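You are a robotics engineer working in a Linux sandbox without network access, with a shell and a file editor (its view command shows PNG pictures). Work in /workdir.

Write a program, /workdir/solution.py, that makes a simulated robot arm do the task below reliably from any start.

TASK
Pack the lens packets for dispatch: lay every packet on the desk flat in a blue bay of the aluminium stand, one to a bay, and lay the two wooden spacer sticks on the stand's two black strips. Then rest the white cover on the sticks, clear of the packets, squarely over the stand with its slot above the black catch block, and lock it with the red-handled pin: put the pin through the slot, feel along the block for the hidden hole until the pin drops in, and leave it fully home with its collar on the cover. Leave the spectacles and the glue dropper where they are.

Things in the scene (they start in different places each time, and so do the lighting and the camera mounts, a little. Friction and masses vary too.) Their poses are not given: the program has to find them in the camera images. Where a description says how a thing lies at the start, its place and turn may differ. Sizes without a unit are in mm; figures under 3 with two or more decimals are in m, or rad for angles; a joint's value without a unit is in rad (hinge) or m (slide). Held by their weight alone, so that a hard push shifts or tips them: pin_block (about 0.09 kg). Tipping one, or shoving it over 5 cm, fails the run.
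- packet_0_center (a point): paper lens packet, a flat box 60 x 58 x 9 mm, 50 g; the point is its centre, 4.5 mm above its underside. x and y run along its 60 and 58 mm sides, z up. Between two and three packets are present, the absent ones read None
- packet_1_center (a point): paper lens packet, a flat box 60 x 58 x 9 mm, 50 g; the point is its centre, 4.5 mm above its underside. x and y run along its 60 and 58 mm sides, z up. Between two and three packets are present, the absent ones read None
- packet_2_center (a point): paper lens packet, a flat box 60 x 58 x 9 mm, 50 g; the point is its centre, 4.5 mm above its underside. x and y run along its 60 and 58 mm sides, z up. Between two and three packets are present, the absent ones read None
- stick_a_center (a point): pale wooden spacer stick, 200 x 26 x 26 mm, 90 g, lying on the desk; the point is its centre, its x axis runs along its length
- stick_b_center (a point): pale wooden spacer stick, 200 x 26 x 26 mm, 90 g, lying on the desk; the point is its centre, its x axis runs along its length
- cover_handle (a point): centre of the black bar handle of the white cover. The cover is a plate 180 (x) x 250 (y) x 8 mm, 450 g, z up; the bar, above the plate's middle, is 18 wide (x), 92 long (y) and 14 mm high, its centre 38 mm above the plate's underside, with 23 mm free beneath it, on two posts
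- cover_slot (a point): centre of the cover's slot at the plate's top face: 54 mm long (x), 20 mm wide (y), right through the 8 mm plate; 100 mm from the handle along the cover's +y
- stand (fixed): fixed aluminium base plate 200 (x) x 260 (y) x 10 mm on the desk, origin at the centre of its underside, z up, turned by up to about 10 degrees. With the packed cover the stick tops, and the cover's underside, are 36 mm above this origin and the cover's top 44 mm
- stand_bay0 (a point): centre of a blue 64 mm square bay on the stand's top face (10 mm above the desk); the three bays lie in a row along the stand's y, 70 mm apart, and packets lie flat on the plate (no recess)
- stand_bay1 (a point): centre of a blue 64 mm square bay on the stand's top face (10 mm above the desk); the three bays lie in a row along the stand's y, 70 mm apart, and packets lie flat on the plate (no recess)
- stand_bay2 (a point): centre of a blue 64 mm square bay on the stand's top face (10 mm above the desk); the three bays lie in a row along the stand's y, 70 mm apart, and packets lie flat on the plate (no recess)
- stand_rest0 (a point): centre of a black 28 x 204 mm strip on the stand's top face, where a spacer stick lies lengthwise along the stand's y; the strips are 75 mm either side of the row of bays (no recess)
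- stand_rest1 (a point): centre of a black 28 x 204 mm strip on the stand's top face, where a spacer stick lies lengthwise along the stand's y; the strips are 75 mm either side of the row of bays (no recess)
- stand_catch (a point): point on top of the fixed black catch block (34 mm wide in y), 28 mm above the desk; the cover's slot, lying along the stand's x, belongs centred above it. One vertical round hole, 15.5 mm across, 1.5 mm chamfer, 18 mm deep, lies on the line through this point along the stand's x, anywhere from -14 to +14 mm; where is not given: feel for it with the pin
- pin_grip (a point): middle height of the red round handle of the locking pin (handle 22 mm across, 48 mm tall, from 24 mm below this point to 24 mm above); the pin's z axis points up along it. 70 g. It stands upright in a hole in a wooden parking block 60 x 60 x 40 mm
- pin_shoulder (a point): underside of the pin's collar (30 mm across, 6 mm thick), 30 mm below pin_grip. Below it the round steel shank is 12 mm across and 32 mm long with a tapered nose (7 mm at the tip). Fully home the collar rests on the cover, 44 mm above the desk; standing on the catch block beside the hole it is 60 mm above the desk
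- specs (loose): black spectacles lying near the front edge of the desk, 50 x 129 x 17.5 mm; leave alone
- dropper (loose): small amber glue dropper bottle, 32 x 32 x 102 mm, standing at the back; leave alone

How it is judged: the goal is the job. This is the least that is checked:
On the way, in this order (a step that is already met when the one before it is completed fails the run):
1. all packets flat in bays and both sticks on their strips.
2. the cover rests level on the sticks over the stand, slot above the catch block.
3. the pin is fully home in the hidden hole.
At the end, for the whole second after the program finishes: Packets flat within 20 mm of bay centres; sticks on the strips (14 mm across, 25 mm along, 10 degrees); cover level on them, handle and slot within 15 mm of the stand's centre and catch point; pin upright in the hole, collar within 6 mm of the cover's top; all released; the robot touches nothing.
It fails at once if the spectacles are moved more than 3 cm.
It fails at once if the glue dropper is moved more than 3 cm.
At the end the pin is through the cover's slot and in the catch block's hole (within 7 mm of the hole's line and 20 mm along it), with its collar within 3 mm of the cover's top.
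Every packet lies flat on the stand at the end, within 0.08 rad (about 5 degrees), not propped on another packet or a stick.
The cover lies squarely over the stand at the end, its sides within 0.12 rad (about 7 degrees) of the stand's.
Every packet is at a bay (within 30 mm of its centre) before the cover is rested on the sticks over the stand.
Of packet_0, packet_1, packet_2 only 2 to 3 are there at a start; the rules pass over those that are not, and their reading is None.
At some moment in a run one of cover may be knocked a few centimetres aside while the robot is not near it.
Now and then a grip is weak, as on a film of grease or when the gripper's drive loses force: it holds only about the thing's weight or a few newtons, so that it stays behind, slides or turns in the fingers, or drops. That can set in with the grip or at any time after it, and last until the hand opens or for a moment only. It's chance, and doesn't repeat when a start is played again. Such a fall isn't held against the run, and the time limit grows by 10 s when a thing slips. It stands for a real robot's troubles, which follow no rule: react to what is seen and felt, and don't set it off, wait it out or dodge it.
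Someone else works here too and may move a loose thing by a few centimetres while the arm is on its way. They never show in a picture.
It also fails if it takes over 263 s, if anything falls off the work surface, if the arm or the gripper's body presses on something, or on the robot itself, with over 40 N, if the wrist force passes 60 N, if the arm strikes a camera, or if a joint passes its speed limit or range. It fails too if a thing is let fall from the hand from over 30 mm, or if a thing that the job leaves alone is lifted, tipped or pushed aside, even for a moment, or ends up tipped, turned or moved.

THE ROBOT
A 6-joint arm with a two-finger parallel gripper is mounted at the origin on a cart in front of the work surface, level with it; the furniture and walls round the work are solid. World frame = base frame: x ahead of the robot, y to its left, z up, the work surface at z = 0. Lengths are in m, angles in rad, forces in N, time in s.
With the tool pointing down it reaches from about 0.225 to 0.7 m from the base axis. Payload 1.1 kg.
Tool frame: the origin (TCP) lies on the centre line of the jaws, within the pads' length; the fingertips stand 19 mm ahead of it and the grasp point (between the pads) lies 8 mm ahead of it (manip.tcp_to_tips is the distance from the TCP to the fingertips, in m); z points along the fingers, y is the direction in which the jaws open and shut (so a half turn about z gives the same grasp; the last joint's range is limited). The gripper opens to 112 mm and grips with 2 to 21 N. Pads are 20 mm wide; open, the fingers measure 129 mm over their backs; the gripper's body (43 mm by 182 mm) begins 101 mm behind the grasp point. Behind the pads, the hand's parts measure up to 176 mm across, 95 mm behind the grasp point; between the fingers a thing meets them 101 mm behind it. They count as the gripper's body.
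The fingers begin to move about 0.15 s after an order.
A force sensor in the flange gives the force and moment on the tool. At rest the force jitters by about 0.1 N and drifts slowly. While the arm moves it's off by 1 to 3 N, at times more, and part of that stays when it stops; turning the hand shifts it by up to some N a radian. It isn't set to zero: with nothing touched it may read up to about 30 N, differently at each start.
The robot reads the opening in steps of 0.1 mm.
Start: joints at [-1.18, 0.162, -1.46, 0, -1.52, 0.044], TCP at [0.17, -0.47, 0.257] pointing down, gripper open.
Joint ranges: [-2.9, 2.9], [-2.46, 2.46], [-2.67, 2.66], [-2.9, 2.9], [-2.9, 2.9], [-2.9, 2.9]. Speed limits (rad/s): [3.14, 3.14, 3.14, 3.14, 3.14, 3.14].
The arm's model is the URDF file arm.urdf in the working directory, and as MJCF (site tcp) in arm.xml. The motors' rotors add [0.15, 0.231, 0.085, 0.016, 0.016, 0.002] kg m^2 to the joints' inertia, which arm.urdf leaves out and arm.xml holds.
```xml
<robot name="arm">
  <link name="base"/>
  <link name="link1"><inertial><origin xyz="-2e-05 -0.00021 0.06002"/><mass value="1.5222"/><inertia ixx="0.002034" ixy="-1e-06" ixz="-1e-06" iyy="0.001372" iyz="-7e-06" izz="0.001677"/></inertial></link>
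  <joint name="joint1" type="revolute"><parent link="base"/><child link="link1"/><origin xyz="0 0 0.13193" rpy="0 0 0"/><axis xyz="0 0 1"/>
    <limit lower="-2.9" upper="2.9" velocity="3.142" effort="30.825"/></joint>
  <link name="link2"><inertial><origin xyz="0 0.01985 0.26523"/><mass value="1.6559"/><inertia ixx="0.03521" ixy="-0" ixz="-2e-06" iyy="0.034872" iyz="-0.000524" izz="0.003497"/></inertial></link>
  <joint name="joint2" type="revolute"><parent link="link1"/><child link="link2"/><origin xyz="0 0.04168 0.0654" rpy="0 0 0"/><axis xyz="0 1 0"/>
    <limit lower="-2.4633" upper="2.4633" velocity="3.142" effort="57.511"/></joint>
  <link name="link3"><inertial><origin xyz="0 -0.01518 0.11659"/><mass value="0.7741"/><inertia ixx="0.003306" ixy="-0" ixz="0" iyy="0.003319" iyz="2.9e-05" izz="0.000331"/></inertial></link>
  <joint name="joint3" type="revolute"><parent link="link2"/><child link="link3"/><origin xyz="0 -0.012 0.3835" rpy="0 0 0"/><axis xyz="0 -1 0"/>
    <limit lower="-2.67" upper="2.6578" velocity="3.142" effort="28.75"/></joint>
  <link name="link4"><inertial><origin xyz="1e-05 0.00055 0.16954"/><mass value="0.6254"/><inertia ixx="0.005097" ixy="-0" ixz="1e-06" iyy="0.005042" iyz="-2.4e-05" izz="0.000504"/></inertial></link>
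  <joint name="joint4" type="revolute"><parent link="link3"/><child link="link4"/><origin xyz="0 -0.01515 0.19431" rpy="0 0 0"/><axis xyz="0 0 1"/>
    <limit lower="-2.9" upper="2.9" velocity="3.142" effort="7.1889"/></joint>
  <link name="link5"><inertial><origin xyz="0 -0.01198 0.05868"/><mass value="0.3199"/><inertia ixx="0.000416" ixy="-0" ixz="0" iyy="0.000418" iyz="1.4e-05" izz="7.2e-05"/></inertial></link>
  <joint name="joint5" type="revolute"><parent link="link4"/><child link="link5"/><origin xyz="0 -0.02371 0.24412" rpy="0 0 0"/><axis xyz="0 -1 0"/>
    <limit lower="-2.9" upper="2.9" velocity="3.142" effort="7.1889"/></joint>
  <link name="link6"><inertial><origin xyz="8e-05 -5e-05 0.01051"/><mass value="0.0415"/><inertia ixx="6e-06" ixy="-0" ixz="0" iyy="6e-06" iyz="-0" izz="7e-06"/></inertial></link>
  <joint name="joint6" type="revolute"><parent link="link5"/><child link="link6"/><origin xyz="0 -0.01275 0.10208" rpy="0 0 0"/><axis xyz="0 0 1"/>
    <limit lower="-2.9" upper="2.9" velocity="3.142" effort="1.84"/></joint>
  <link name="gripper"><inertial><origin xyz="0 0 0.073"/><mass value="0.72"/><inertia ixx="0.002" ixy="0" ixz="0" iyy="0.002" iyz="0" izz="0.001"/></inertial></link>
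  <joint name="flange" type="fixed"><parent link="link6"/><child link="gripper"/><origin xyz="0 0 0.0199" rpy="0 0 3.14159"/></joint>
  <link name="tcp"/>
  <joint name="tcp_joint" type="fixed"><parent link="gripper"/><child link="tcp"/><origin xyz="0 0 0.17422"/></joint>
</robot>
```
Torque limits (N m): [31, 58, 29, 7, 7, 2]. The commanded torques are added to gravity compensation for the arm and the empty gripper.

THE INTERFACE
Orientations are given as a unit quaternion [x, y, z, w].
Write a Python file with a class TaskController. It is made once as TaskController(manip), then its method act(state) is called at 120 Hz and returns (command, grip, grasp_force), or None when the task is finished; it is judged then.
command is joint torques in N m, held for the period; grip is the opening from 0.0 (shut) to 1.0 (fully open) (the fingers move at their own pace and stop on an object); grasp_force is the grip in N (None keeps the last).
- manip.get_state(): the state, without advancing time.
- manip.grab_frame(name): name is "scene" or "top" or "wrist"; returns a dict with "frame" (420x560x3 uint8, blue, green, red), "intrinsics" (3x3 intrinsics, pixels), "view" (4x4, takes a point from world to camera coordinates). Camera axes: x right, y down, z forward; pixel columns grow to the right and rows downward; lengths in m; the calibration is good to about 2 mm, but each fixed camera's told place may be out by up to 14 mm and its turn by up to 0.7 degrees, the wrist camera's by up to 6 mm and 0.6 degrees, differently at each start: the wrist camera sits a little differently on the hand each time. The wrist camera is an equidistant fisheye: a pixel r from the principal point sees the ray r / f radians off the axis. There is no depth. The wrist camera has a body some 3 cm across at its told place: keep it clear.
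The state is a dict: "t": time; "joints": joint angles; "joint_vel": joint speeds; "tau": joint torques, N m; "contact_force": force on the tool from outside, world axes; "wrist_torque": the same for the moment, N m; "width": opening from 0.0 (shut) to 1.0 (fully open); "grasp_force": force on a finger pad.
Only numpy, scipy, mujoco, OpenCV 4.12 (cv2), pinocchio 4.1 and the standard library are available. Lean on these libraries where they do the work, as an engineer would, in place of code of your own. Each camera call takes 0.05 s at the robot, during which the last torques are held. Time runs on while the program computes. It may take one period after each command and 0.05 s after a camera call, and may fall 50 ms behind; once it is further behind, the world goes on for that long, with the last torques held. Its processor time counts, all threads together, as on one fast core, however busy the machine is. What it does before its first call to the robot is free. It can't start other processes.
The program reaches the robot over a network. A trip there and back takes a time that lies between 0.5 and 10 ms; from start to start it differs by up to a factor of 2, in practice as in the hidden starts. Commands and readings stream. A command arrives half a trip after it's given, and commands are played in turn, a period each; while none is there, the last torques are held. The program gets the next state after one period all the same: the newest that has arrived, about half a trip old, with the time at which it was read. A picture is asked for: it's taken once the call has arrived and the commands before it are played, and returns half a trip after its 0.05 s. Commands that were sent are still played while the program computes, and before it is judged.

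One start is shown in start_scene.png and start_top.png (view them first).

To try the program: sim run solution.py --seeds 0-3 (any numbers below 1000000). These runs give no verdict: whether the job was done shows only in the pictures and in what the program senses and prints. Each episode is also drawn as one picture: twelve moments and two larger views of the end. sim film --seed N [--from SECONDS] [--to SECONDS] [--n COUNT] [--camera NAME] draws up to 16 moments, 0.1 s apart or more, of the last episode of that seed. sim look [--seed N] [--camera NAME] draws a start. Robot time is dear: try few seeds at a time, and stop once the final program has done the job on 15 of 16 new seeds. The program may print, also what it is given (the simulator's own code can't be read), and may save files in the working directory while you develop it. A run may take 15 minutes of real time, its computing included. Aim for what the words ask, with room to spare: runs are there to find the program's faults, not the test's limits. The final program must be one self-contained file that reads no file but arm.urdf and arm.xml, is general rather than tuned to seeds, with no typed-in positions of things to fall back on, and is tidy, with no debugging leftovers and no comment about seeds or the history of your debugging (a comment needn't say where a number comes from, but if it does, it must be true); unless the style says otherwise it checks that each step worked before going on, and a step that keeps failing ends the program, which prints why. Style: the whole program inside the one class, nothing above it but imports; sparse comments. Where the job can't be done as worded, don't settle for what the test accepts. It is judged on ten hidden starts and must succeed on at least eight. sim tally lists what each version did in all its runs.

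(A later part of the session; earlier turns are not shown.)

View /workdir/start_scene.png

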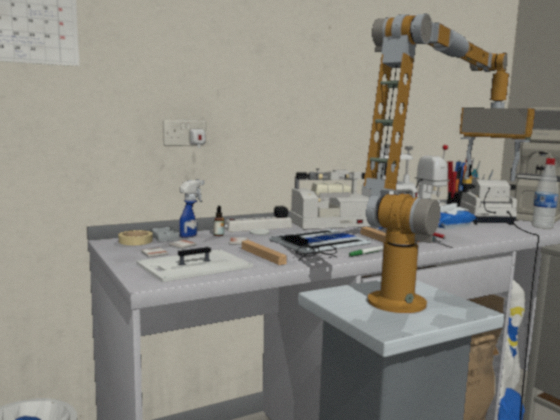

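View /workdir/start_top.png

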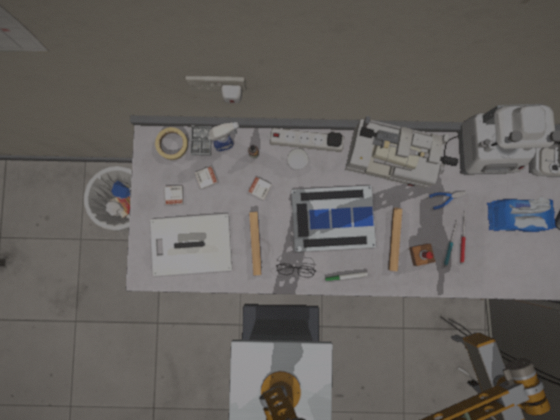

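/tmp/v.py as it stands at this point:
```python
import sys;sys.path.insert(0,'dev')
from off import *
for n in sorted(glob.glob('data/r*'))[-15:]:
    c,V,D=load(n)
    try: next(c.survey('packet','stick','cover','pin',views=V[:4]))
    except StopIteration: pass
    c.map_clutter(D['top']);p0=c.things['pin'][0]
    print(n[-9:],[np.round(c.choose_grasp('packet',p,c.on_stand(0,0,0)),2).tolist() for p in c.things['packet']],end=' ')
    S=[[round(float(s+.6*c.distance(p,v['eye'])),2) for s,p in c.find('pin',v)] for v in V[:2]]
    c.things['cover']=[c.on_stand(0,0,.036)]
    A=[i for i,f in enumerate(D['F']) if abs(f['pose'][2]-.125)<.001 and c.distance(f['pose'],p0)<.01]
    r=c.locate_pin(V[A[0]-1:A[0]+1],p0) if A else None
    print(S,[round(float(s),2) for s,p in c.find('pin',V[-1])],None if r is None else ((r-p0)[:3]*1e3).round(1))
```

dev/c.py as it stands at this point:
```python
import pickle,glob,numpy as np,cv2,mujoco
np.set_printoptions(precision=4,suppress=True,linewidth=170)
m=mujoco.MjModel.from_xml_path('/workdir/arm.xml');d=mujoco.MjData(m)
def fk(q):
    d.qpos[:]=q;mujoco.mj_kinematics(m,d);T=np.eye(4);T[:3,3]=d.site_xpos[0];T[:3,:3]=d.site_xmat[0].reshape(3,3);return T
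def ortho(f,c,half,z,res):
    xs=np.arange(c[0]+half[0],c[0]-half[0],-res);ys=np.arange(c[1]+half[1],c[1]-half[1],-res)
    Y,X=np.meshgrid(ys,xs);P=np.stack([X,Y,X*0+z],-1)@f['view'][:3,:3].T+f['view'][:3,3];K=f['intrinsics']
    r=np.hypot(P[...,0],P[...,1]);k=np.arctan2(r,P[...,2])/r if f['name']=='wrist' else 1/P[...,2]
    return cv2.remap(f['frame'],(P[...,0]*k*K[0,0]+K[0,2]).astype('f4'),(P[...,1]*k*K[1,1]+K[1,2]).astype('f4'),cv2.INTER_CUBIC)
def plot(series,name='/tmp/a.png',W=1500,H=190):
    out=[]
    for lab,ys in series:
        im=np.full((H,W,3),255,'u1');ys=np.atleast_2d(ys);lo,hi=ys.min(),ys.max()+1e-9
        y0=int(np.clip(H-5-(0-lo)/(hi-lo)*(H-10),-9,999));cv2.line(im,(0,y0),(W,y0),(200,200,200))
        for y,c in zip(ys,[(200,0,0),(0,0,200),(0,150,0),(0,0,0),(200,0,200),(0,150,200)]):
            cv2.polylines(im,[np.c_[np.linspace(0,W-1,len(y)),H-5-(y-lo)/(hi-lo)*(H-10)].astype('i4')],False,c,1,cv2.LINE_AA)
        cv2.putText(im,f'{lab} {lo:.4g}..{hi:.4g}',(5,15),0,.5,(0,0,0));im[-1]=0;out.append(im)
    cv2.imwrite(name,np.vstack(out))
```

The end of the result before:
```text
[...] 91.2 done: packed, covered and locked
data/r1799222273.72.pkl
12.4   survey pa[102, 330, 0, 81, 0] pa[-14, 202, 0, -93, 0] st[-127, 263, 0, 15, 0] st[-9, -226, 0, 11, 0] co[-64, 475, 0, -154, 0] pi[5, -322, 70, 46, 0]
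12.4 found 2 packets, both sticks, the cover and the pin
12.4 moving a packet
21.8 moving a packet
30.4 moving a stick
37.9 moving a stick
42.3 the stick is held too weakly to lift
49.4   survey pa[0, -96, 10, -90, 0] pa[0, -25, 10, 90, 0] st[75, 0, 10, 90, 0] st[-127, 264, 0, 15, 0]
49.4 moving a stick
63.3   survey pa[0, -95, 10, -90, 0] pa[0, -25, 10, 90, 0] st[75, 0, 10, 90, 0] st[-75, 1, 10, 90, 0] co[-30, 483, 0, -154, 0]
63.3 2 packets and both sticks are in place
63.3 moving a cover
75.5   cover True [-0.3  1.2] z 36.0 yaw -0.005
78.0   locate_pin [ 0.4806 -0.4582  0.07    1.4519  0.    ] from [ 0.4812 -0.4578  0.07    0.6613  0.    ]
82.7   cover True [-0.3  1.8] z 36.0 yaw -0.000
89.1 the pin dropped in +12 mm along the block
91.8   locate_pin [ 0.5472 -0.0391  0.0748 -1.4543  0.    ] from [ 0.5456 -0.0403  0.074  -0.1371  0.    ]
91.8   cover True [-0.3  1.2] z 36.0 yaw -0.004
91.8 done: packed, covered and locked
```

```bash
cd /workdir; cat > /tmp/v.py <<'EOF'
import sys;sys.path.insert(0,'dev')
from c import *
o=[]
for n in sorted(glob.glob('data/r*'))[-8:]:
    D=pickle.load(open(n,'rb'));a,b=[cv2.resize(D[k]['frame'][115:310,200:350],None,fx=2.6,fy=2.6,interpolation=cv2.INTER_CUBIC)[...,1].astype('f4') for k in('top','top2')]
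    b*=np.median(a)/np.median(b);o.append(np.clip(np.dstack([a,a,b])*1.3,0,255).astype('u1'))
cv2.imwrite('/tmp/a.png',np.vstack([np.hstack(o[:4]),np.hstack(o[4:])]))
EOF
python /tmp/v.py; awk 'length>135' solution.py | wc -l; wc -l solution.py; sed -n '/    def take_pin/,/def get_bearings/p;/    def find(/,/def on_white/p;/def wait/,$p' solution.py
```

View /tmp/a.png

```text
22
1124 solution.py
    def take_pin(self):
        self.say("fetching the pin")
        pin = self.things["pin"][0]
        yield from self.travel(self.beside(self.over_pin(pin)), self.WIDTH["pin"] + self.JAW_ROOM["pin"])
        for _ in range(3):
            hover = self.over_pin(pin)
            views = []
            for pose in (self.beside(hover), hover):
                yield from self.move(pose)
                views.append((yield from self.look()))
            seen = self.locate_pin(views, pin)
            if seen is not None and self.distance(seen, hover) < 0.025:
                pin = seen
                break
            pin = seen if seen is not None else self.nearest(self.find("pin", views[1]), pin, 0.08)
            if pin is None:
                return False
        else:
            return False
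        # A fallen pin is taken with the hand leaning towards its top, which saves some of the turn to upright.
        grasp = self.over_pin(pin)
        grasp[4] = min(pin[4], 0.35 if self.twist(grasp) < 1.9 else 0.15)
        grasp[:3] = pin[:3] - (0.007 if pin[4] else 0.012) * self.frame(*grasp)[:3, 2]
        yield from self.move(np.r_[grasp[:2], pin[2] + 0.045, grasp[3:]])
        if (yield from self.descend(grasp[2], 5)) and self.pose[2] > grasp[2] + 0.004:
            return False
        if not (yield from self.grip("pin")):
            return False
        self.pin_in_hand = self.pin_as_taken = np.linalg.inv(self.frame(*self.pose)) @ self.frame(*pin[:3], grasp[3], pin[4])
        self.first_reading = self.read_pin_in_hand((yield from self.look()))
        if self.first_reading is None or abs(self.first_reading[0]) > 0.012:
            self.say("the pin is not centred in the fingers")
            yield from self.release()
            return False
        return True

    def over_pin(self, pin):
        bearing = np.arctan2(pin[1], pin[0])
        along = bearing + np.clip(self.wrap(pin[3] - bearing, 2 * np.pi), -self.MAX_TWIST, self.MAX_TWIST)
        return np.r_[pin[:2], pin[2] + 0.055, along if pin[4] else self.stand[3], 0]

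    def beside(self, hover):
        back = self.frame(*hover)[:2, :2] @ (-0.06, 0.05)
        return np.r_[hover[:2] + back, max(hover[2], self.TRAVEL_Z), hover[3:]]

    def pin_edge(self, view, centre):
        expected = self.pixels(view, (view["world_to_camera"] @ np.r_[centre[:3], 1])[:3])
        blobs = [blob for blob in self.blobs(view, self.masks("pin", view)[0]) if np.linalg.norm(blob - expected, axis=1).min() < 45]
        return self.rays(view, self.thin(max(blobs, key=len))) if blobs else None

    def locate_pin(self, views, guess):
        """The pin's place and lean from two pictures; None if they disagree."""
        edges = [self.pin_edge(view, guess) for view in views]
        if any(edge is None for edge in edges):
            return None
        placed = lambda x: self.frame(*x[:3], guess[3], x[3], x[4])

        def misfit(x):
            return np.concatenate([self.gaps(self.shapes["pin"], view["world_to_camera"] @ placed(x), edge) * view["focal"] - self.PIN_SWELL
                                   for view, edge in zip(views, edges)])

        quality = 0
        for lean in (guess[4], 0.7, -0.7):
            if quality < 0.8:
                fit = self.fit(misfit, np.r_[guess[:3], lean, 0], np.array([0.05, 0.05, 0.05, 1, 1]), tolerances=(15, 1.2))
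                x, quality = fit if fit[1] > quality else (x, quality)
        if quality < 0.65:
            return None
        axis = placed(x)[:3, 2] * np.sign(placed(x)[2, 2])
        pin = np.r_[x[:3], np.arctan2(axis[1], axis[0]), np.arccos(axis[2])]
        if pin[4] < 0.15:
            pin[4] = 0
            pin[2] = self.PIN_PARKED_Z if abs(pin[2] - self.PIN_PARKED_Z) < 0.003 else pin[2]
        elif pin[4] > 1.15 and sum(self.shank_evidence(view, pin) for view in views) < 0:
            pin[3:] = pin[3] + np.pi, np.pi - pin[4]
        return pin

    def read_pin_in_hand(self, view):
        """How far the pin appears to have slid along its axis and turned between the pads."""
        taken = view["hand"] @ np.diag([1.0, -1, -1, 1]) @ self.pin_as_taken
        edge = self.pin_edge(view, taken[:3, 3])
        if edge is None:
            return None
        placed = lambda x: view["world_to_camera"] @ taken @ self.frame(0, 0, 0, 0, x[1]) @ self.frame(0, 0, x[0])
        x, quality = self.fit(lambda x: self.gaps(self.shapes["pin"], placed(x), edge) * view["focal"] - self.PIN_SWELL,
                              np.zeros(2), np.array([0.02, 0.15]), tolerances=(20, 1.5))
        return x if quality > 0.4 else None

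    def update_pin_in_hand(self, view):
        reading = self.read_pin_in_hand(view)
        if reading is not None:
            slide, turn = reading - self.first_reading
            self.pin_in_hand = self.pin_as_taken @ self.frame(0, 0, 0, 0, turn) @ self.frame(0, 0, slide)
        return reading is not None

    def hand_for_pin(self, tip, yaw):
        """The hand pose that holds the pin upright with its tip at a point."""
        lean = np.clip(-np.arctan2(self.pin_in_hand[0, 2], self.pin_in_hand[2, 2]), -1.5, 0.6)
        reach = self.frame(0, 0, 0, yaw, lean) @ self.pin_in_hand @ [0, 0, -self.PIN_TIP, 1]
        return np.r_[tip[:3] - reach[:3], yaw, lean]

    def pin_tip_height(self):
        return (self.hand() @ np.diag([1.0, -1, -1, 1]) @ self.pin_in_hand @ [0, 0, -self.PIN_TIP, 1])[2]

    def feel_for_hole(self, height):
        """Taps along the catch block; the tapered nose finds the hole from up to 5 mm away."""
        yaw = self.stand[3] - (np.pi / 2 if abs(self.hand_for_pin(np.zeros(3), 0)[4]) > 0.25 else 0)
        slot = self.in_stand(self.frame(*self.things["cover"][0])[:2] @ [0, self.SLOT_Y, 0, 1])
        line = self.SLOT_Y + 0.4 * (slot[1] - self.SLOT_Y)
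        taps = [(x, 0) for x in (0, 6, 12, -6, -12)] + [(x, y) for y in (1.5, -1.5) for x in (-15, -9, -3, 3, 9, 15)]
        over = lambda x, y, z: self.hand_for_pin(self.on_stand(x / 1000, line + y / 1000, z), yaw)
        if not (yield from self.carry("pin", over(0, 0, height - self.PIN_TIP))):
            return False
        self.update_pin_in_hand((yield from self.look()))
        if not (yield from self.carry("pin", over(0, 0, self.COVER_TOP + 0.008))):
            return False
        for x, y in taps:
            yield from self.move(over(x, y, max(self.pin_tip_height(), self.CATCH_TOP + 0.004)))
            depth = yield from self.tap()
            if depth is None:
                self.say("the pin slipped")
                return False
            if depth > 0.011:
                self.say(f"the pin dropped in {x:+.0f} mm along the block")
                return True
            yield from self.move(self.at(self.pose[2] + 0.004 + max(depth, 0)))
        self.say("found no hole along the block")
        return False

    def tap(self):
        """Presses the pin down; returns how far its tip got below the block's top, or None if it was lost."""
        for _ in range(3):
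            yield from self.wait(0.15)
            yield from self.descend(self.pose[2] - self.pin_tip_height() + 0.002, 7, speed=0.025,
                                    give=lambda: self.pin_tip_height() < self.CATCH_TOP - 0.001)
            felt = self.CATCH_TOP - self.pin_tip_height()
            if not self.holds("pin") or not self.update_pin_in_hand((yield from self.look())):
                return None
            depth = self.CATCH_TOP - self.pin_tip_height()
            if depth < 0.011 and (abs(depth - felt) > 0.003 or not self.grip_is_firm()):
                self.say("the pin is sliding in the fingers: gripping it afresh where it stands")
                self.opening = self.width() + 0.005
                yield from self.wait(0.12)
                self.opening = 0.0
                yield from self.wait(0.45)
            elif not 0.004 < depth < 0.011:
                break
        return depth

    def return_pin(self, taken_at, height):
        shift = (self.frame(*taken_at) @ (self.pin_as_taken - self.pin_in_hand) @ [0, 0, -self.PIN_TIP, 1])[:3]
        target = np.r_[taken_at[:3] + shift, taken_at[3:]]
        height = max(height, target[2] + 0.045)
        if (yield from self.carry("pin", self.at(height), np.r_[target[:2], height, target[3:]], np.r_[target[:2], target[2] + 0.04, target[3:]])):
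            yield from self.wait(0.3)
            yield from self.descend(target[2] - 0.003, 4, speed=0.03, give=lambda: True)
            yield from self.release()

    # ---------------------------------------------------------------- finding things

    def get_bearings(self):
    def find(self, kind, view):
        """Fits the thing's silhouette to each blob of its colour; returns (score, pose) pairs."""
        face_z, lengths, widths = {"packet": (0.009, (0.04, 0.07), (0.007, 0.02)), "stick": (0.013, (0.14, 0.27), (0.02, 0.06)),
                                   "cover": (0.038, (0.075, 0.13), (0.014, 0.06)), "pin": (0.05, (0.018, 0.1), (0.016, 0.036))}[kind]
        sightings = []
        for mask in self.masks(kind, view):
            for blob in self.blobs(view, mask):
                floor = self.support(kind, self.outline_on_plane(view, blob, face_z + 0.01)[0])
                centre, length, width, heading = self.outline_on_plane(view, blob, face_z + (kind != "pin") * floor)
                if not (lengths[0] < length < lengths[1] and widths[0] < width < widths[1] and centre[0] > 0.22 and np.linalg.norm(centre) < 0.76):
                    continue
                starts = [np.r_[centre, floor, heading - np.pi / 2 * (kind == "cover"), 0]]
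                if kind == "cover" and not self.on_white_plate(view, starts[0]):
                    continue
                if kind == "stick" and length < 0.195:
                    starts = [starts[0] + end * (0.2 - length) / 2 * np.r_[np.cos(heading), np.sin(heading), 0, 0, 0] for end in (-1, 1)]
                if kind == "pin":
                    upright = self.PIN_HOME_Z if floor > self.STICK_TOP else self.PIN_PARKED_Z
                    starts = [np.r_[self.outline_on_plane(view, blob, z)[0], z, heading, lean]
                              for z, lean in ((upright, 0), (floor + self.PIN_LYING_Z, np.pi / 2), (floor + 0.03, 0.8), (floor + 0.03, -0.8))]
                score, pose = max((self.fit_pose(kind, view, blob, start) for start in starts), key=lambda fit: fit[0])
                if score < 0.55 or not -0.02 < pose[2] < 0.11:
                    continue
                if kind == "packet":
                    pose = self.packet_from_stripe(view, pose)
                elif kind == "pin" and (pose[4] < 0 or (pose[4] > 1 and self.shank_evidence(view, pose) < 0)):
                    pose[3:] = pose[3] + np.pi, abs(pose[4])
                if pose is not None:
                    sightings.append((score - 0.6 * self.distance(pose, view["eye"]), pose))
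        return sightings

    def fit_pose(self, kind, view, blob, start):
        edge = self.rays(view, self.thin(blob))
        placed = lambda x: view["world_to_camera"] @ self.frame(*x[:4], start[4])
        swell = self.PIN_SWELL if kind == "pin" else -0.5
        x, quality = self.fit(lambda x: self.gaps(self.shapes[kind], placed(x), edge) * view["focal"] - x[4],
                              np.r_[start[:4], swell], np.array([0.1, 0.1, 0.006, 1, 0.4]), tolerances=(12, 1.2))
        corners = self.shapes[kind][0] @ placed(x)[:3, :3].T + placed(x)[:3, 3]
        perimeter = cv2.arcLength(cv2.convexHull(self.pixels(view, corners).astype(np.float32)), True)
        in_sight = min(1.0, len(blob) / (0.9 * perimeter))
        score = quality * in_sight - 0.2 * max(abs(x[4] - swell) - 0.7, 0) - 0.12 * (0 < abs(start[4]) < 1)
        # Height from apparent size is rough: unless clearly raised, the thing rests where it is expected to.
        middle = x[2] + self.shapes[kind][0][:, 2].mean()
        if x[2] < start[2] + 0.03 * (view["eye"][2] - middle):
            x[:2] += (view["eye"][:2] - x[:2]) * (start[2] - x[2]) / (view["eye"][2] - middle)
            score, x[2] = score - 10 * max(start[2] - x[2] - 0.012, 0), start[2]
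        return score, np.r_[x[:4], start[4]]

    def on_white_plate(self, view, cover):
    def wait(self, seconds):
        for _ in range(round(seconds / self.DT)):
            yield

    def at(self, z):
        return np.r_[self.pose[:2], z, self.pose[3:]]

    def bumped(self):
        return np.linalg.norm(self.force - self.slow_force) > 14

    def travel(self, pose, opening=0.0):
        """Moves the empty hand over the top of everything on the desk."""
        path = [np.r_[end[:2], self.TRAVEL_Z, end[3:]] for end in (self.pose, pose) if end[2] < self.TRAVEL_Z - 0.005]

        def watch():
            if self.pose[2] > self.TRAVEL_Z - 0.02:
                self.opening = opening
            return self.bumped()

        if (yield from self.move(*path, pose, stop=watch)):
            return True
        self.say("the hand bumped into something")
        yield from self.move(self.at(self.pose[2] + 0.06))
        self.attempt("move freely", 3)
        return False

    @staticmethod
    def blend(poses, pace=1.0):
        """Overlapping minimum-jerk legs through the poses: their duration, and the pose as a function of time."""
        poses = np.array(poses, float)
        legs = np.diff(poses, axis=0)
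        length = np.linalg.norm(legs[:, :3], axis=1)
        twist = np.abs(np.diff(np.arctan2(poses[:, 1], poses[:, 0]) - poses[:, 3])) + 2 * np.abs(legs[:, 4])
        span = np.max([length / 0.27, np.sqrt(length / 0.25), twist / 1.05, np.sqrt(twist / 1.5)], axis=0) / pace + 0.08
        begin = np.r_[0, np.cumsum(span[:-1] - 0.35 * np.minimum(span[:-1], span[1:]))]

        def path(clock):
            u = np.clip((clock - begin) / span, 0, 1)
            return poses[0] + (u ** 3 * (10 - 15 * u + 6 * u * u)) @ legs

        return begin[-1] + span[-1], path

    def move(self, *poses, pace=1.0, stop=None):
        """Runs through the poses; brakes early, returning False, if stop() turns true."""
        duration, path = self.blend([self.pose, *poses], pace)
        if duration > 0.5 and any(abs(pose[4]) > 0.1 for pose in (self.pose, *poses)):
            # A leaning hand can pass near the wrist's singularity, where the joints must turn much faster than it does.
            joints = [self.q_ref]
            for sample in path(np.linspace(0, duration, 31)[1:, None]):
                joints.append(self.solve(sample, joints[-1]))
            fastest = np.abs(np.diff(joints, axis=0)).max() * 30 / duration
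            duration, path = self.blend([self.pose, *poses], pace * np.clip(1.7 / fastest, 0.25, 1))
        clock, rate, stopped = 0.0, 1.0, False
        while clock < duration and rate > 0:
            stopped = stopped or (stop is not None and stop())
            rate -= stopped * self.DT / 0.15
            clock += rate * self.DT
            self.pose = path(clock)
            yield
        return not stopped

    def descend(self, z, limit, speed=0.055, expect=None, give=None):
        """Lowers the hand to a height; stops early, returning True, when it is held up by the force limit.

        It slows on nearing the expected contact, and yields to sideways forces while give() is true.
        """
        tare, velocity = self.force.copy(), 0.0
        while self.pose[2] > z:
            push = self.force - tare
            if push[2] > limit or self.hand()[2, 3] > self.pose[2] + 0.007:
                self.integral[1:] = 0
                yield from self.move(self.at(self.hand()[2, 3]))
                return True
            wanted = min(speed, np.sqrt(0.5 * (self.pose[2] - z)) + 0.004)
            if expect is not None:
                wanted = min(wanted, 0.02 + 5 * max(self.pose[2] - expect - 0.002, 0))
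            velocity = min(wanted, velocity + 0.5 * self.DT)
            self.pose[2] -= velocity * self.DT
            if give is not None and give():
                self.pose[:2] += np.clip(0.004 * (push[:2] - np.clip(push[:2], -1, 1)), -0.012, 0.012) * self.DT
            yield
        yield from self.wait(0.08)
        return self.force[2] - tare[2] > 0.6 * limit or self.hand()[2, 3] > z + 0.003

    # ---------------------------------------------------------------- servo

    def kinematics(self, q):
        self.data.qpos[:] = q
        mujoco.mj_kinematics(self.model, self.data)
        mujoco.mj_comPos(self.model, self.data)
        hand, jacobian = np.eye(4), np.zeros((6, 6))
        hand[:3, :3] = self.data.site_xmat[0].reshape(3, 3)
        hand[:3, 3] = self.data.site_xpos[0] + self.tips * hand[:3, 2]
        mujoco.mj_jac(self.model, self.data, jacobian[:3], jacobian[3:], hand[:3, 3].copy(), self.model.site_bodyid[0])
        return hand, jacobian

    def hand(self):
        return self.kinematics(self.state["joints"])[0]

    def solve(self, pose, q, steps=2):
        goal = self.frame(*pose) @ np.diag([1.0, -1, -1, 1])
        for _ in range(steps):
            hand, jacobian = self.kinematics(q)
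            error = np.r_[goal[:3, 3] - hand[:3, 3], Rotation.from_matrix(goal[:3, :3] @ hand[:3, :3].T).as_rotvec()]
            q = q + jacobian.T @ np.linalg.solve(jacobian @ jacobian.T + 1e-6 * np.eye(6), error)
        return q

    def torques(self):
        q, motor_speed = np.asarray(self.state["joints"]), np.asarray(self.state["joint_vel"])
        reach = self.model.jnt_range[:, 1] - 0.05
        q_ref = np.clip(self.solve(self.pose, self.q_ref), -reach, reach)
        v_ref = np.clip((q_ref - self.q_ref) / self.DT, -2.3, 2.3)
        a_ref = np.clip((v_ref - self.v_ref) / self.DT, -10, 10)
        # The readings lag the commands by about a period, so they are compared with the last reference.
        error = self.q_ref - q
        self.q_ref, self.v_ref = self.q_ref + v_ref * self.DT, v_ref
        load = self.kinematics(q)[1][2] * self.payload * 9.81
        self.steady = 0 if self.coasting else self.steady + 1
        change, self.last_error = (error - self.last_error) / self.DT, error
        self.drift = self.drift + 0.6 * (np.clip(change, -0.3, 0.3) - self.drift) if self.steady > 2 else np.zeros(6)
        if self.coasting:
            return load
        mujoco.mj_forward(self.model, self.data)
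        coulomb = self.COULOMB + self.COULOMB_PER_LOAD * np.abs(self.data.qfrc_bias + load)
        spring, inertial = np.zeros((2, 6))
        mujoco.mj_mulM(self.model, self.data, spring, 450 * error)
        mujoco.mj_mulM(self.model, self.data, inertial, a_ref + 17 * (v_ref - motor_speed) + 22 * self.drift)
        spring += self.WRIST_STIFFNESS * error
        self.integral = np.clip(self.integral + self.INTEGRAL_RATE * spring * self.DT, -coulomb, coulomb)
        friction = self.VISCOUS * v_ref + 0.8 * coulomb * np.tanh((v_ref + self.PULL_IN * error) / 0.02)
        return np.clip(inertial + spring + self.integral + friction + load, -self.TORQUE_LIMIT, self.TORQUE_LIMIT)
```

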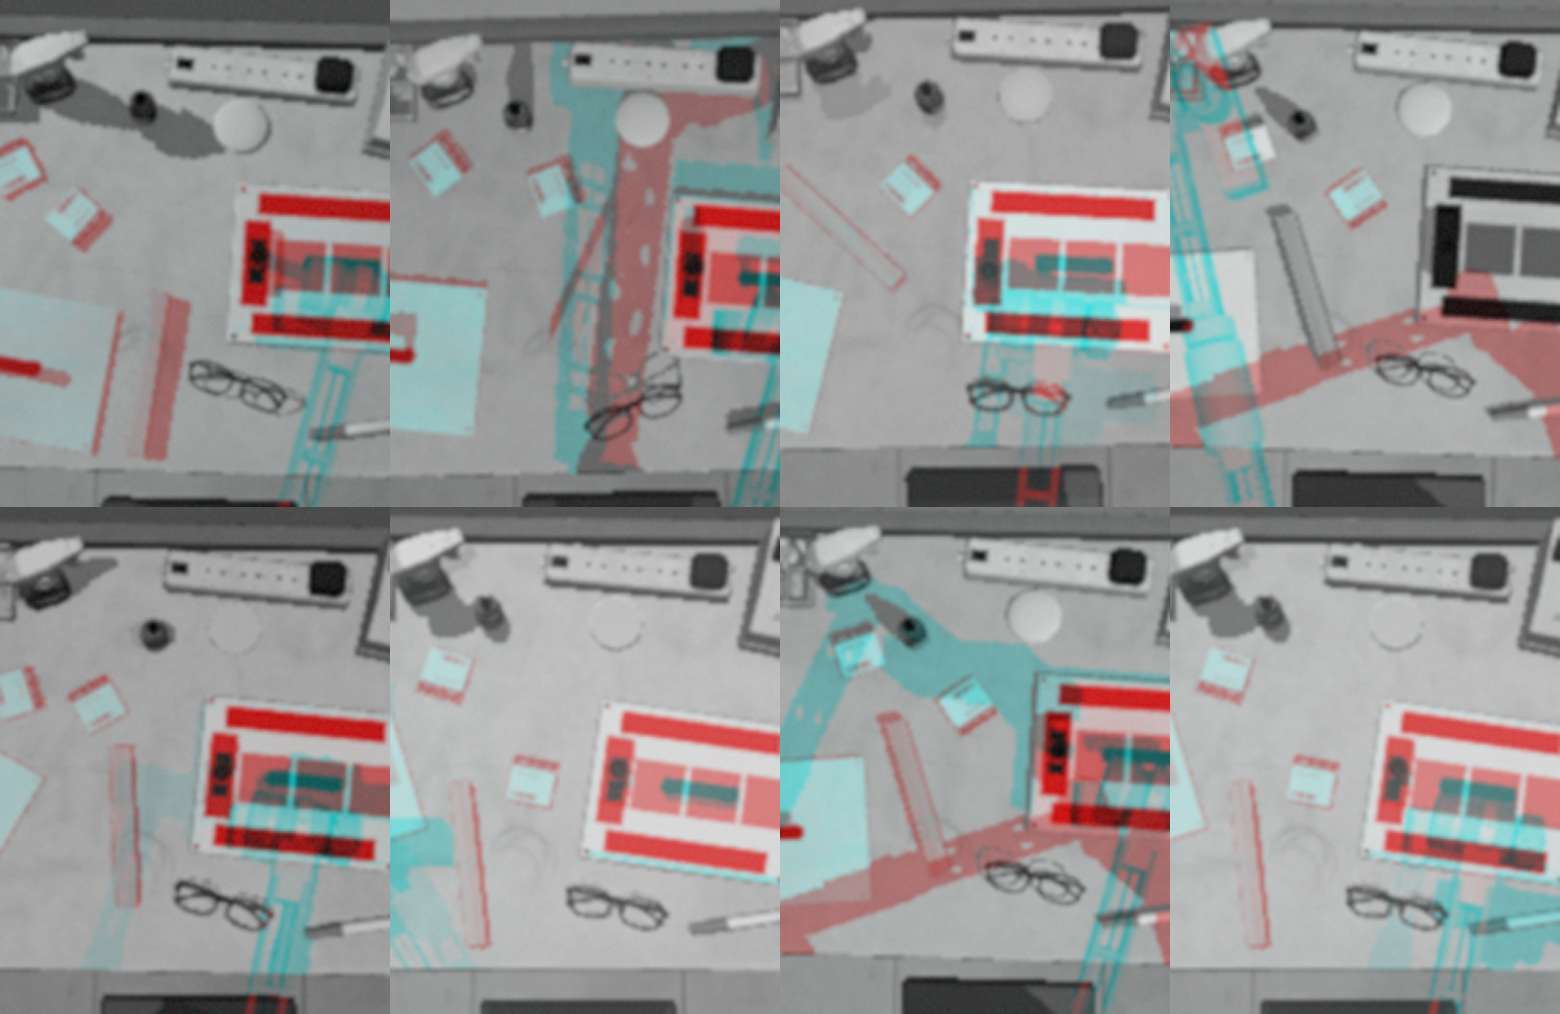

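```bash
cd /workdir && sed -n 1,400p solution.py
```

```bash
cd /workdir && sed -n 400,780p solution.py
```

```bash
cd /workdir && sed -n 780,1130p solution.py; sim tally
```

```text
import cv2
import mujoco
import numpy as np
from scipy.optimize import least_squares
from scipy.spatial.transform import Rotation


class TaskController:
    """Packs the lens packets, covers them and locks the cover.

    A pose is [x, y, z, yaw, pitch]. For the hand it is the point between the fingertips, the heading of
    the camera's side and the lean about the jaw axis. For a packet, a stick or the cover it is the centre
    of the underside, and for the pin the middle of the handle. The steps are generators that yield once
    per control period.
    """

    DT = 1 / 120
    COULOMB = np.array([0.57, 1.16, 0.73, 0.16, 0.135, 0.036])
    COULOMB_PER_LOAD = 0.075
    VISCOUS = np.array([0.9, 1.3, 0.72, 0.6, 0.6, 0.18])
    WRIST_STIFFNESS = np.array([0, 0, 0, 10, 10, 3.0])
    # Joints 1 and 5 carry no weight and rattle in their backlash if pulled in too keenly.
    PULL_IN = np.array([8, 15, 15, 10, 8, 15.0])
    INTEGRAL_RATE = np.array([1, 4, 4, 3, 2, 4.0])
    TORQUE_LIMIT = np.array([28, 40, 20, 6, 6, 1.8])

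    MAX_OPENING = 0.112
    MAX_TWIST = 2.65
    LEAN = -0.3
    TRAVEL_Z = 0.13
    OVER_THE_TOP = 0.12
    CARRY_Z = {"packet": 0.054, "stick": 0.054, "cover": 0.06}
    WIDTH = {"packet": 0.059, "stick": 0.026, "cover": 0.018, "pin": 0.022}
    GRIP_Z = {"packet": 0.0015, "stick": 0.005, "cover": 0.025}
    THICKNESS = {"packet": 0.009, "stick": 0.026, "cover": 0.045}
    MASS = {"packet": 0.05, "stick": 0.09, "cover": 0.45, "pin": 0.07}
    HOVER = {"packet": 0.05, "stick": 0.05, "cover": 0.075}
    JAW_ROOM = {"packet": 0.013, "stick": 0.012, "cover": 0.024, "pin": 0.024}
    HALF_SIZE = {"packet": (0.03, 0.03), "stick": (0.1, 0.013), "cover": (0.09, 0.125)}

    STAND_TOP, CATCH_TOP, STICK_TOP, COVER_TOP = 0.010, 0.028, 0.036, 0.044
    BAYS_Y = (-0.095, -0.025, 0.045)
    STRIPS_X = (0.075, -0.075)
    SLOT_Y = 0.1
    STRIPE_Y = 0.0215
    PIN_TIP = 0.062
    PIN_SWELL = -0.7
    PIN_PARKED_Z, PIN_HOME_Z, PIN_LYING_Z = 0.070, 0.074, 0.013

    def __init__(self, manip):
        cv2.setNumThreads(1)
        self.model = mujoco.MjModel.from_xml_path("arm.xml")
        self.data = mujoco.MjData(self.model)
        self.shapes = {
            "bays": [self.box(0.064, 0.064, self.STAND_TOP, self.STAND_TOP, y) for y in self.BAYS_Y],
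            "packet": [self.box(0.0527, 0.0115, 0.009, 0.009)],
            "stick": [self.bevelled(0.2, 0.026, 0, 0.026, 0.0015)],
            "cover": [self.bevelled(0.018, 0.092, 0.031, 0.045, 0.0033)]
            + [self.cylinder(radius, 0.008, top, y) for radius, top in ((0.0093, 0.011), (0.006, 0.031)) for y in (-0.036, 0.036)],
            "pin": [self.cylinder(0.0108, -0.0235, 0.0235)],
        }
        self.manip = manip
        self.tips = manip.tcp_to_tips
        self.state = manip.get_state()
        hand = self.hand()
        self.pose = np.r_[hand[:3, 3], np.arctan2(hand[1, 0], hand[0, 0]), 0]
        self.q_ref = self.solve(self.pose, np.array(self.state["joints"]), 5)
        self.v_ref, self.integral, self.drift, self.last_error = np.zeros((4, 6))
        self.force = np.array(self.state["contact_force"], float)
        self.slow_force = self.force.copy()
        self.opening, self.squeeze, self.payload = self.MAX_OPENING, 21.0, 0.0
        self.coasting, self.steady = False, 0
        self.mount, self.correction, self.white, self.stand = None, np.eye(4), None, None
        self.things, self.expected, self.tries = {}, {"packet": 2, "stick": 2, "cover": 1, "pin": 1}, {}
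        self.hidden, self.snags = [], []
        self.program = self.job()

    def act(self, state):
        self.state = state
        self.force += 0.4 * (np.asarray(state["contact_force"]) - self.force)
        self.slow_force += 0.03 * (self.force - self.slow_force)
        try:
            next(self.program)
        except StopIteration:
            return None
        except RuntimeError as reason:
            self.say(f"giving up: {reason}")
            return None
        return self.torques(), float(np.clip(self.opening / self.MAX_OPENING, 0, 1)), self.squeeze

    def say(self, text):
        print(f"[{self.state['t']:5.1f} s] {text}")

    def attempt(self, step, limit):
        self.tries[step] = self.tries.get(step, 0) + 1
        if self.tries[step] > limit:
            raise RuntimeError(f"could not {step} in {limit} tries")

    # ---------------------------------------------------------------- the job

    def job(self):
        yield from self.get_bearings()
        self.cover_rest = self.things["cover"][0].copy()
        yield from self.pack()
        while True:
            yield from self.close_cover()
            if (yield from self.lock()):
                self.say("done: packed, covered and locked")
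                return

    def pack(self):
        while True:
            while chore := self.next_chore():
                kind, index, goal = chore
                self.attempt(f"lay the {kind}s", 8)
                if (yield from self.transfer(kind, self.things[kind][index], goal)) and not self.hidden:
                    self.things[kind][index] = goal
                else:
                    yield from self.survey("packet", "stick")
            yield from self.survey("packet", "stick", "cover")
            if not self.next_chore():
                self.say(f"{len(self.things['packet'])} packets and both sticks are in place")
                return

    def next_chore(self):
        """The next (kind, index, goal) to be moved, or None when the stand is packed."""
        places = {"packet": [self.on_stand(0, y, self.STAND_TOP) for y in self.BAYS_Y],
                  "stick": [self.on_stand(x, 0, self.STAND_TOP, np.pi / 2) for x in self.STRIPS_X]}
        chores = []
        for kind, goals in places.items():
            poses = [] if kind in self.hidden else self.things[kind]
            for index, pose in enumerate(poses):
                if any(self.is_at(kind, pose, goal) for goal in goals):
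                    continue
                others = poses[:index] + poses[index + 1:]
                free = [goal for goal in goals if all(self.distance(other, goal) > 0.055 for other in others)]
                free = free or [goal for goal in goals if not any(self.is_at(kind, other, goal) for other in others)]
                goal = next((goal for goal in free if self.distance(pose, goal) < 0.04), free[0])
                across_bays = kind == "stick" and np.any(np.all(np.abs(self.in_stand(self.footprint(kind, pose))) < (0.04, 0.13), axis=1))
                chores.append((not across_bays, kind, self.distance(pose, self.stand), index, goal))
        if not chores:
            return None
        _, kind, _, index, goal = min(chores, key=lambda chore: chore[:4])
        return kind, index, goal

    def is_at(self, kind, pose, goal, slack=0.0):
        offset = np.abs(self.in_stand(pose) - self.in_stand(goal))
        period, turn, room = {"packet": (np.pi / 2, 0.1, (0.008, 0.0045)), "stick": (np.pi, 0.05, (0.006, 0.012)),
                              "cover": (2 * np.pi, 0.035, (0.005, 0.0035))}[kind]
        return np.all(offset - slack < room) and abs(self.wrap(pose[3] - goal[3], period)) < turn

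    def close_cover(self):
        goal = self.on_stand(0, 0, self.STICK_TOP)
        mishap = False
        while mishap or not self.is_at("cover", self.things["cover"][0], goal):
            self.attempt("seat the cover", 7)
            cover = self.things["cover"][0]
            if self.is_over_stand(cover) and (mishap or self.distance(cover, goal) > 0.012):
                self.say("taking the cover off to check what is beneath")
                rest = np.r_[self.cover_rest[:2], 0, cover[3] + self.wrap(self.cover_rest[3] - cover[3], np.pi), 0]
                yield from self.transfer("cover", cover, rest)
            elif (yield from self.transfer("cover", cover, goal)):
                yield from self.travel(self.overview(self.stand, 0.18))
                if self.update_cover((yield from self.look())):
                    continue
            yield from self.survey("cover")
            mishap = self.is_over_stand(self.things["cover"][0])
            if not mishap:
                yield from self.pack()
        self.say("the cover is seated")

    def is_over_stand(self, cover):
        return np.any(np.all(np.abs(self.in_stand(self.footprint("cover", cover))) < (0.1, 0.13), axis=1))

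    def update_cover(self, view):
        cover = self.nearest(self.find("cover", view), self.stand, 0.1)
        if cover is None:
            return False
        cover[3] = self.things["cover"][0][3] + self.wrap(cover[3] - self.things["cover"][0][3], np.pi)
        if self.distance(cover, self.stand) < 0.008:
            # Only the end with the slot shows the black catch block.
            ends = [np.median(self.patch(view, cover, (-0.015, 0.015), (y - 0.004, y + 0.004), 0.004)) for y in (self.SLOT_Y, -self.SLOT_Y)]
            if ends[1] < 0.6 * ends[0]:
                cover[3] += np.pi
        self.things["cover"] = [cover]
        return True

    # ---------------------------------------------------------------- pick and place

    def transfer(self, kind, pose, goal):
        self.say(f"moving a {kind}")
        yaw, lean, goal_yaw = self.choose_grasp(kind, pose, goal)
        pose = yield from self.line_up(kind, pose, yaw, lean)
        if pose is None:
            self.say(f"could not line up with the {kind}")
            return False
        shift = self.stick_shift() if kind == "stick" else 0.0
        if shift:
            yield from self.move(self.pose + np.r_[shift * self.frame(*self.pose)[:3, 0], 0, 0])
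        grip_z = self.GRIP_Z[kind] - 0.01 * np.sin(lean)
        if (yield from self.descend(pose[2] + grip_z, 7)):
            missed = self.pose[2] - pose[2] - grip_z > self.THICKNESS[kind] - self.GRIP_Z[kind] - 0.004
            if missed and not any(self.distance(snag, pose) < 0.04 for snag in self.snags):
                self.say(f"something is in the way of the fingers round the {kind}")
                self.snags.append(self.pose.copy())
                return False
            yield from self.move(self.at(self.pose[2] + 0.001))
        grip_z = self.pose[2] - pose[2]
        if not (yield from self.grip(kind)):
            return False
        height = max(self.CARRY_Z[kind] + grip_z, self.pose[2] + 0.022)
        end = np.r_[goal[0] + shift * np.cos(goal_yaw), goal[1] + shift * np.sin(goal_yaw), height, goal_yaw, lean]
        route = yield from self.route(kind, end)
        if not (yield from self.carry(kind, *route)):
            return False
        if kind == "cover":
            self.things["cover"] = [goal.copy()]
        yield from self.wait(0.15)
        rest_z = goal[2] + grip_z
        landed = yield from self.set_down(max(rest_z - 0.012, goal[2] - 0.003), rest_z)
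        as_planned = landed and self.holds(kind) and (self.pose[2] < rest_z + 0.006 or pose[2] != self.support(kind, pose))
        yield from self.release()
        if not as_planned:
            self.say(f"the {kind} did not come down as expected")
        return as_planned

    def line_up(self, kind, pose, yaw, lean):
        """Hovers over a thing until a fresh picture agrees with the hand's pose; returns the thing's pose."""
        hover = np.r_[pose[:2], pose[2] + self.HOVER[kind], yaw, lean]
        if not (yield from self.travel(hover, self.WIDTH[kind] + self.JAW_ROOM[kind])):
            self.snags.append(hover)
            return None
        for _ in range(4):
            seen = self.nearest(self.find(kind, (yield from self.look())), pose, 0.045)
            if seen is None:
                return None
            turn = self.wrap(seen[3] - pose[3], np.pi / 2 if kind == "packet" else np.pi)
            seen[3], yaw = pose[3] + turn, yaw + turn
            hover = np.r_[seen[:2], self.pose[2], yaw, lean]
            if self.twist(hover) > self.MAX_TWIST + 0.15 or (kind == "packet" and self.crowding(hover) > self.crowding(self.pose) + 0.5):
                return None
            settled = self.distance(seen, pose) < 0.006 and abs(turn) < 0.1
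            pose = seen
            yield from self.move(hover)
            if settled:
                return pose
        return None

    def stick_shift(self):
        """How far from a stick's middle to take it so that the fingers miss the pin's parking block."""
        block = self.things["pin"][0][:2] + self.cylinder(0.042, 0, 0)[::2, :2]
        room = lambda shift: self.clearance(block, self.pose, [(shift, 0, 0.01, 0.032)])[0]
        return max((0.0, -0.025, 0.025, -0.045, 0.045), key=lambda shift: min(room(shift), 0.002) - 0.02 * abs(shift))

    def choose_grasp(self, kind, pose, goal):
        """The hand's heading and lean at pick-up and its heading at set-down that leave most room and turn it least."""
        step, first = (np.pi / 2, 0) if kind == "packet" else (np.pi, np.pi / 2 * (kind == "cover"))
        neighbours = np.vstack([self.footprint(other, thing) for other in self.HALF_SIZE for thing in self.things[other] if thing is not pose])
        options = []
        for yaw in self.wrap(pose[3], step) + first + step * np.arange(-3, 4):
            if kind == "cover":
                ends = yaw + self.wrap(goal[3] - pose[3], 2 * np.pi) + 2 * np.pi * np.arange(-1, 2)
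            else:
                ends = self.stand[3] + np.array([-np.pi / 2, np.pi / 2])
            for lean in (0, self.LEAN) if kind == "packet" else (0,):
                hand = np.r_[pose[:3], yaw, lean]
                if self.twist(hand) > (1.7 if lean else self.MAX_TWIST):
                    continue
                cost = 8 * bool(lean) + 0.5 * abs(yaw - self.pose[3])
                if kind == "packet":
                    cost += 10 * (self.crowding(hand) + max(1 - self.clearance(neighbours, hand, [(0, 0.041, 0.01, 0.005)])[0] / 0.012, 0))
                    cost += sum(20 - 5 * (snag[4] != lean) for snag in self.snags
                                if self.distance(snag, pose) < 0.04 and abs(self.wrap(snag[3] - yaw, np.pi)) < 0.5)
                options += [(cost + abs(end - yaw), yaw, lean, end) for end in ends if self.twist(np.r_[goal[:3], end]) < self.MAX_TWIST]
        if not options:
            raise RuntimeError(f"the wrist cannot turn far enough for the {kind}")
        return min(options)[1:]

    def crowding(self, hand):
        """How near the hand round a packet comes to the spray bottle, the dropper and the pin."""
        fingers = [(0.05 * hand[4], 0.047, 0.011 - 0.05 * hand[4], 0.012)] + ([(-0.045, 0, 0.01, 0.088)] if hand[4] else [])
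        return (4 * max(1 - self.clearance(self.blue_clutter, hand, self.hand_body(hand[4]))[0] / 0.03, 0)
                + 2 * max(1 - self.clearance(self.posts(), hand, fingers)[0] / 0.015, 0))

    @staticmethod
    def hand_body(lean):
        """The gripper's body and the camera, seen from above."""
        return [(0.14 * lean, 0, 0.022 - 0.035 * lean, 0.091), (0.075 + 0.18 * lean, 0, 0.015, 0.015)]

    @staticmethod
    def twist(hand):
        return abs(np.arctan2(hand[1], hand[0]) - hand[3])

    @staticmethod
    def clearance(points, hands, boxes):
        """For each hand pose, the gap between the points and boxes (x, y, half x, half y) mirrored about the jaws' middle."""
        hands = np.atleast_2d(hands)
        offset = points[None] - hands[:, None, :2]
        cos, sin = np.cos(hands[:, 3:4]), np.sin(hands[:, 3:4])
        x, y = cos * offset[..., 0] + sin * offset[..., 1], np.abs(cos * offset[..., 1] - sin * offset[..., 0])
        gaps = [np.maximum(np.abs(x - box[0]) - box[2], np.abs(y - box[1]) - box[3]).min(1, initial=1) for box in boxes]
        return np.min(gaps, axis=0)

    def posts(self):
        """Points on the things that stand higher than a carried load."""
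        return np.vstack([self.dark_clutter, self.blue_clutter, self.things["pin"][0][:2] + self.cylinder(0.018, 0, 0)[::4, :2]])

    def route(self, kind, end):
        """A low path that clears what stands up and keeps in line with the stand; failing that, one over the top."""
        half = np.array(self.HALF_SIZE[kind])[::-1 if kind == "cover" else 1]
        outline = [(0, 0, *half), (0, 0, 0.012, self.WIDTH[kind] / 2 + 0.022)]
        posts, start = self.posts(), self.at(end[2])
        options = []
        for x in (start[0], *(self.stand[0] + np.array([-0.09, -0.045, 0, 0.045]))):
            for progress in (0, 0.25, 0.5, 0.75):
                yield
                for turn in (0, 0.5, 1):
                    via = np.r_[x, start[1] + progress * (end[1] - start[1]), end[2], start[3] + turn * (end[3] - start[3]), end[4]]
                    duration, path = self.blend([start, via, end])
                    hands = path(np.linspace(0, duration, 40)[:, None])
                    # The spectacles lie in front of the stand's band of the desk, and machines behind it.
                    depth = np.abs(np.c_[np.cos(hands[:, 3]), np.sin(hands[:, 3])]) @ half
                    ahead = hands[:, 0] - self.stand[0]
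                    astray = np.maximum(depth - ahead - 0.11, 0) + 3 * np.maximum(depth + ahead - 0.11, 0)
                    low, high = (max(min(0.025, gaps[0], gaps[-1]) - gaps.min(), 0) / 0.005 for gaps in
                                 (self.clearance(posts, hands, outline), self.clearance(self.blue_clutter, hands, outline + self.hand_body(end[4]))))
                    overreach = (depth + ahead).max() - (depth + ahead)[[0, -1]].max()
                    cost = duration * (1 + 20 * astray.mean()) + 50 * overreach + 3 * high
                    options += [(cost + 3 * low, 0.0, via), (cost + 4, self.OVER_THE_TOP - self.CARRY_Z[kind], via)]
        _, extra, via = min(options, key=lambda option: option[0])
        poses = [start, end] if self.distance(start, end) < 0.06 else [start, via, end]
        return [pose + [0, 0, extra, 0, 0] for pose in poses]

    def width(self):
        return self.state["width"] * self.MAX_OPENING

    def holds(self, kind):
        return abs(self.width() - self.WIDTH[kind]) < 0.004

    def grip_is_firm(self):
        return self.state["grasp_force"] > 0.4 * self.squeeze

    def fingers_at_rest(self):
        yield from self.wait(0.22)
        for _ in range(25):
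            before = self.width()
            yield from self.wait(0.06)
            if abs(self.width() - before) < 0.0004:
                return

    def grip(self, kind):
        opening, self.opening = self.opening, 0.0
        yield from self.fingers_at_rest()
        yield from self.wait(0.1)
        if self.holds(kind) and self.grip_is_firm():
            self.payload = self.MASS[kind]
            return True
        self.say(f"no firm grip on the {kind}: {self.state['grasp_force']:.0f} N at {self.width() * 1000:.0f} mm")
        self.opening = opening
        yield from self.fingers_at_rest()
        return False

    def release(self):
        self.payload, self.opening = 0.0, self.width() + 0.013
        yield from self.fingers_at_rest()

    def carry(self, kind, *poses):
        """Moves with a load. If it slips, or the grip weakens while it is being lifted, it is put down there and then."""
        start, troubles = self.pose.copy(), []

        def trouble():
            lifting = self.distance(self.pose, start) < 0.0003 and start[2] < min(self.pose[2], poses[0][2] - 0.02)
            checks = {"slipped": not self.holds(kind), "bumped into something": self.bumped(),
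                      "is held too weakly to lift": lifting and not self.grip_is_firm()}
            troubles.extend(name for name, found in checks.items() if found)
            return bool(troubles)

        if (yield from self.move(*poses, pace=0.8 if kind == "cover" else 1.0, stop=trouble)):
            return True
        self.say(f"the {kind} {troubles[0]}")
        if self.distance(self.pose, start) < 0.015:
            yield from self.move(np.r_[start[:2], self.pose[2], start[3:]])
        yield from self.put_down_here()
        return False

    def set_down(self, lowest, expect):
        """Lowers the load until it is supported. A touch higher than expected must be felt twice, lest it be noise."""
        touched = np.inf
        while (yield from self.descend(lowest, 5 + 9.81 * self.payload, expect=expect)):
            if self.pose[2] < expect + 0.004 or self.pose[2] > touched - 0.002:
                return True
            touched = self.pose[2]
            yield from self.move(self.at(touched + 0.002))
        return False

    def put_down_here(self):
        yield from self.fingers_at_rest()
        if self.width() > 0.004:
            yield from self.set_down(0.002, 0.002)
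            yield from self.release()
```

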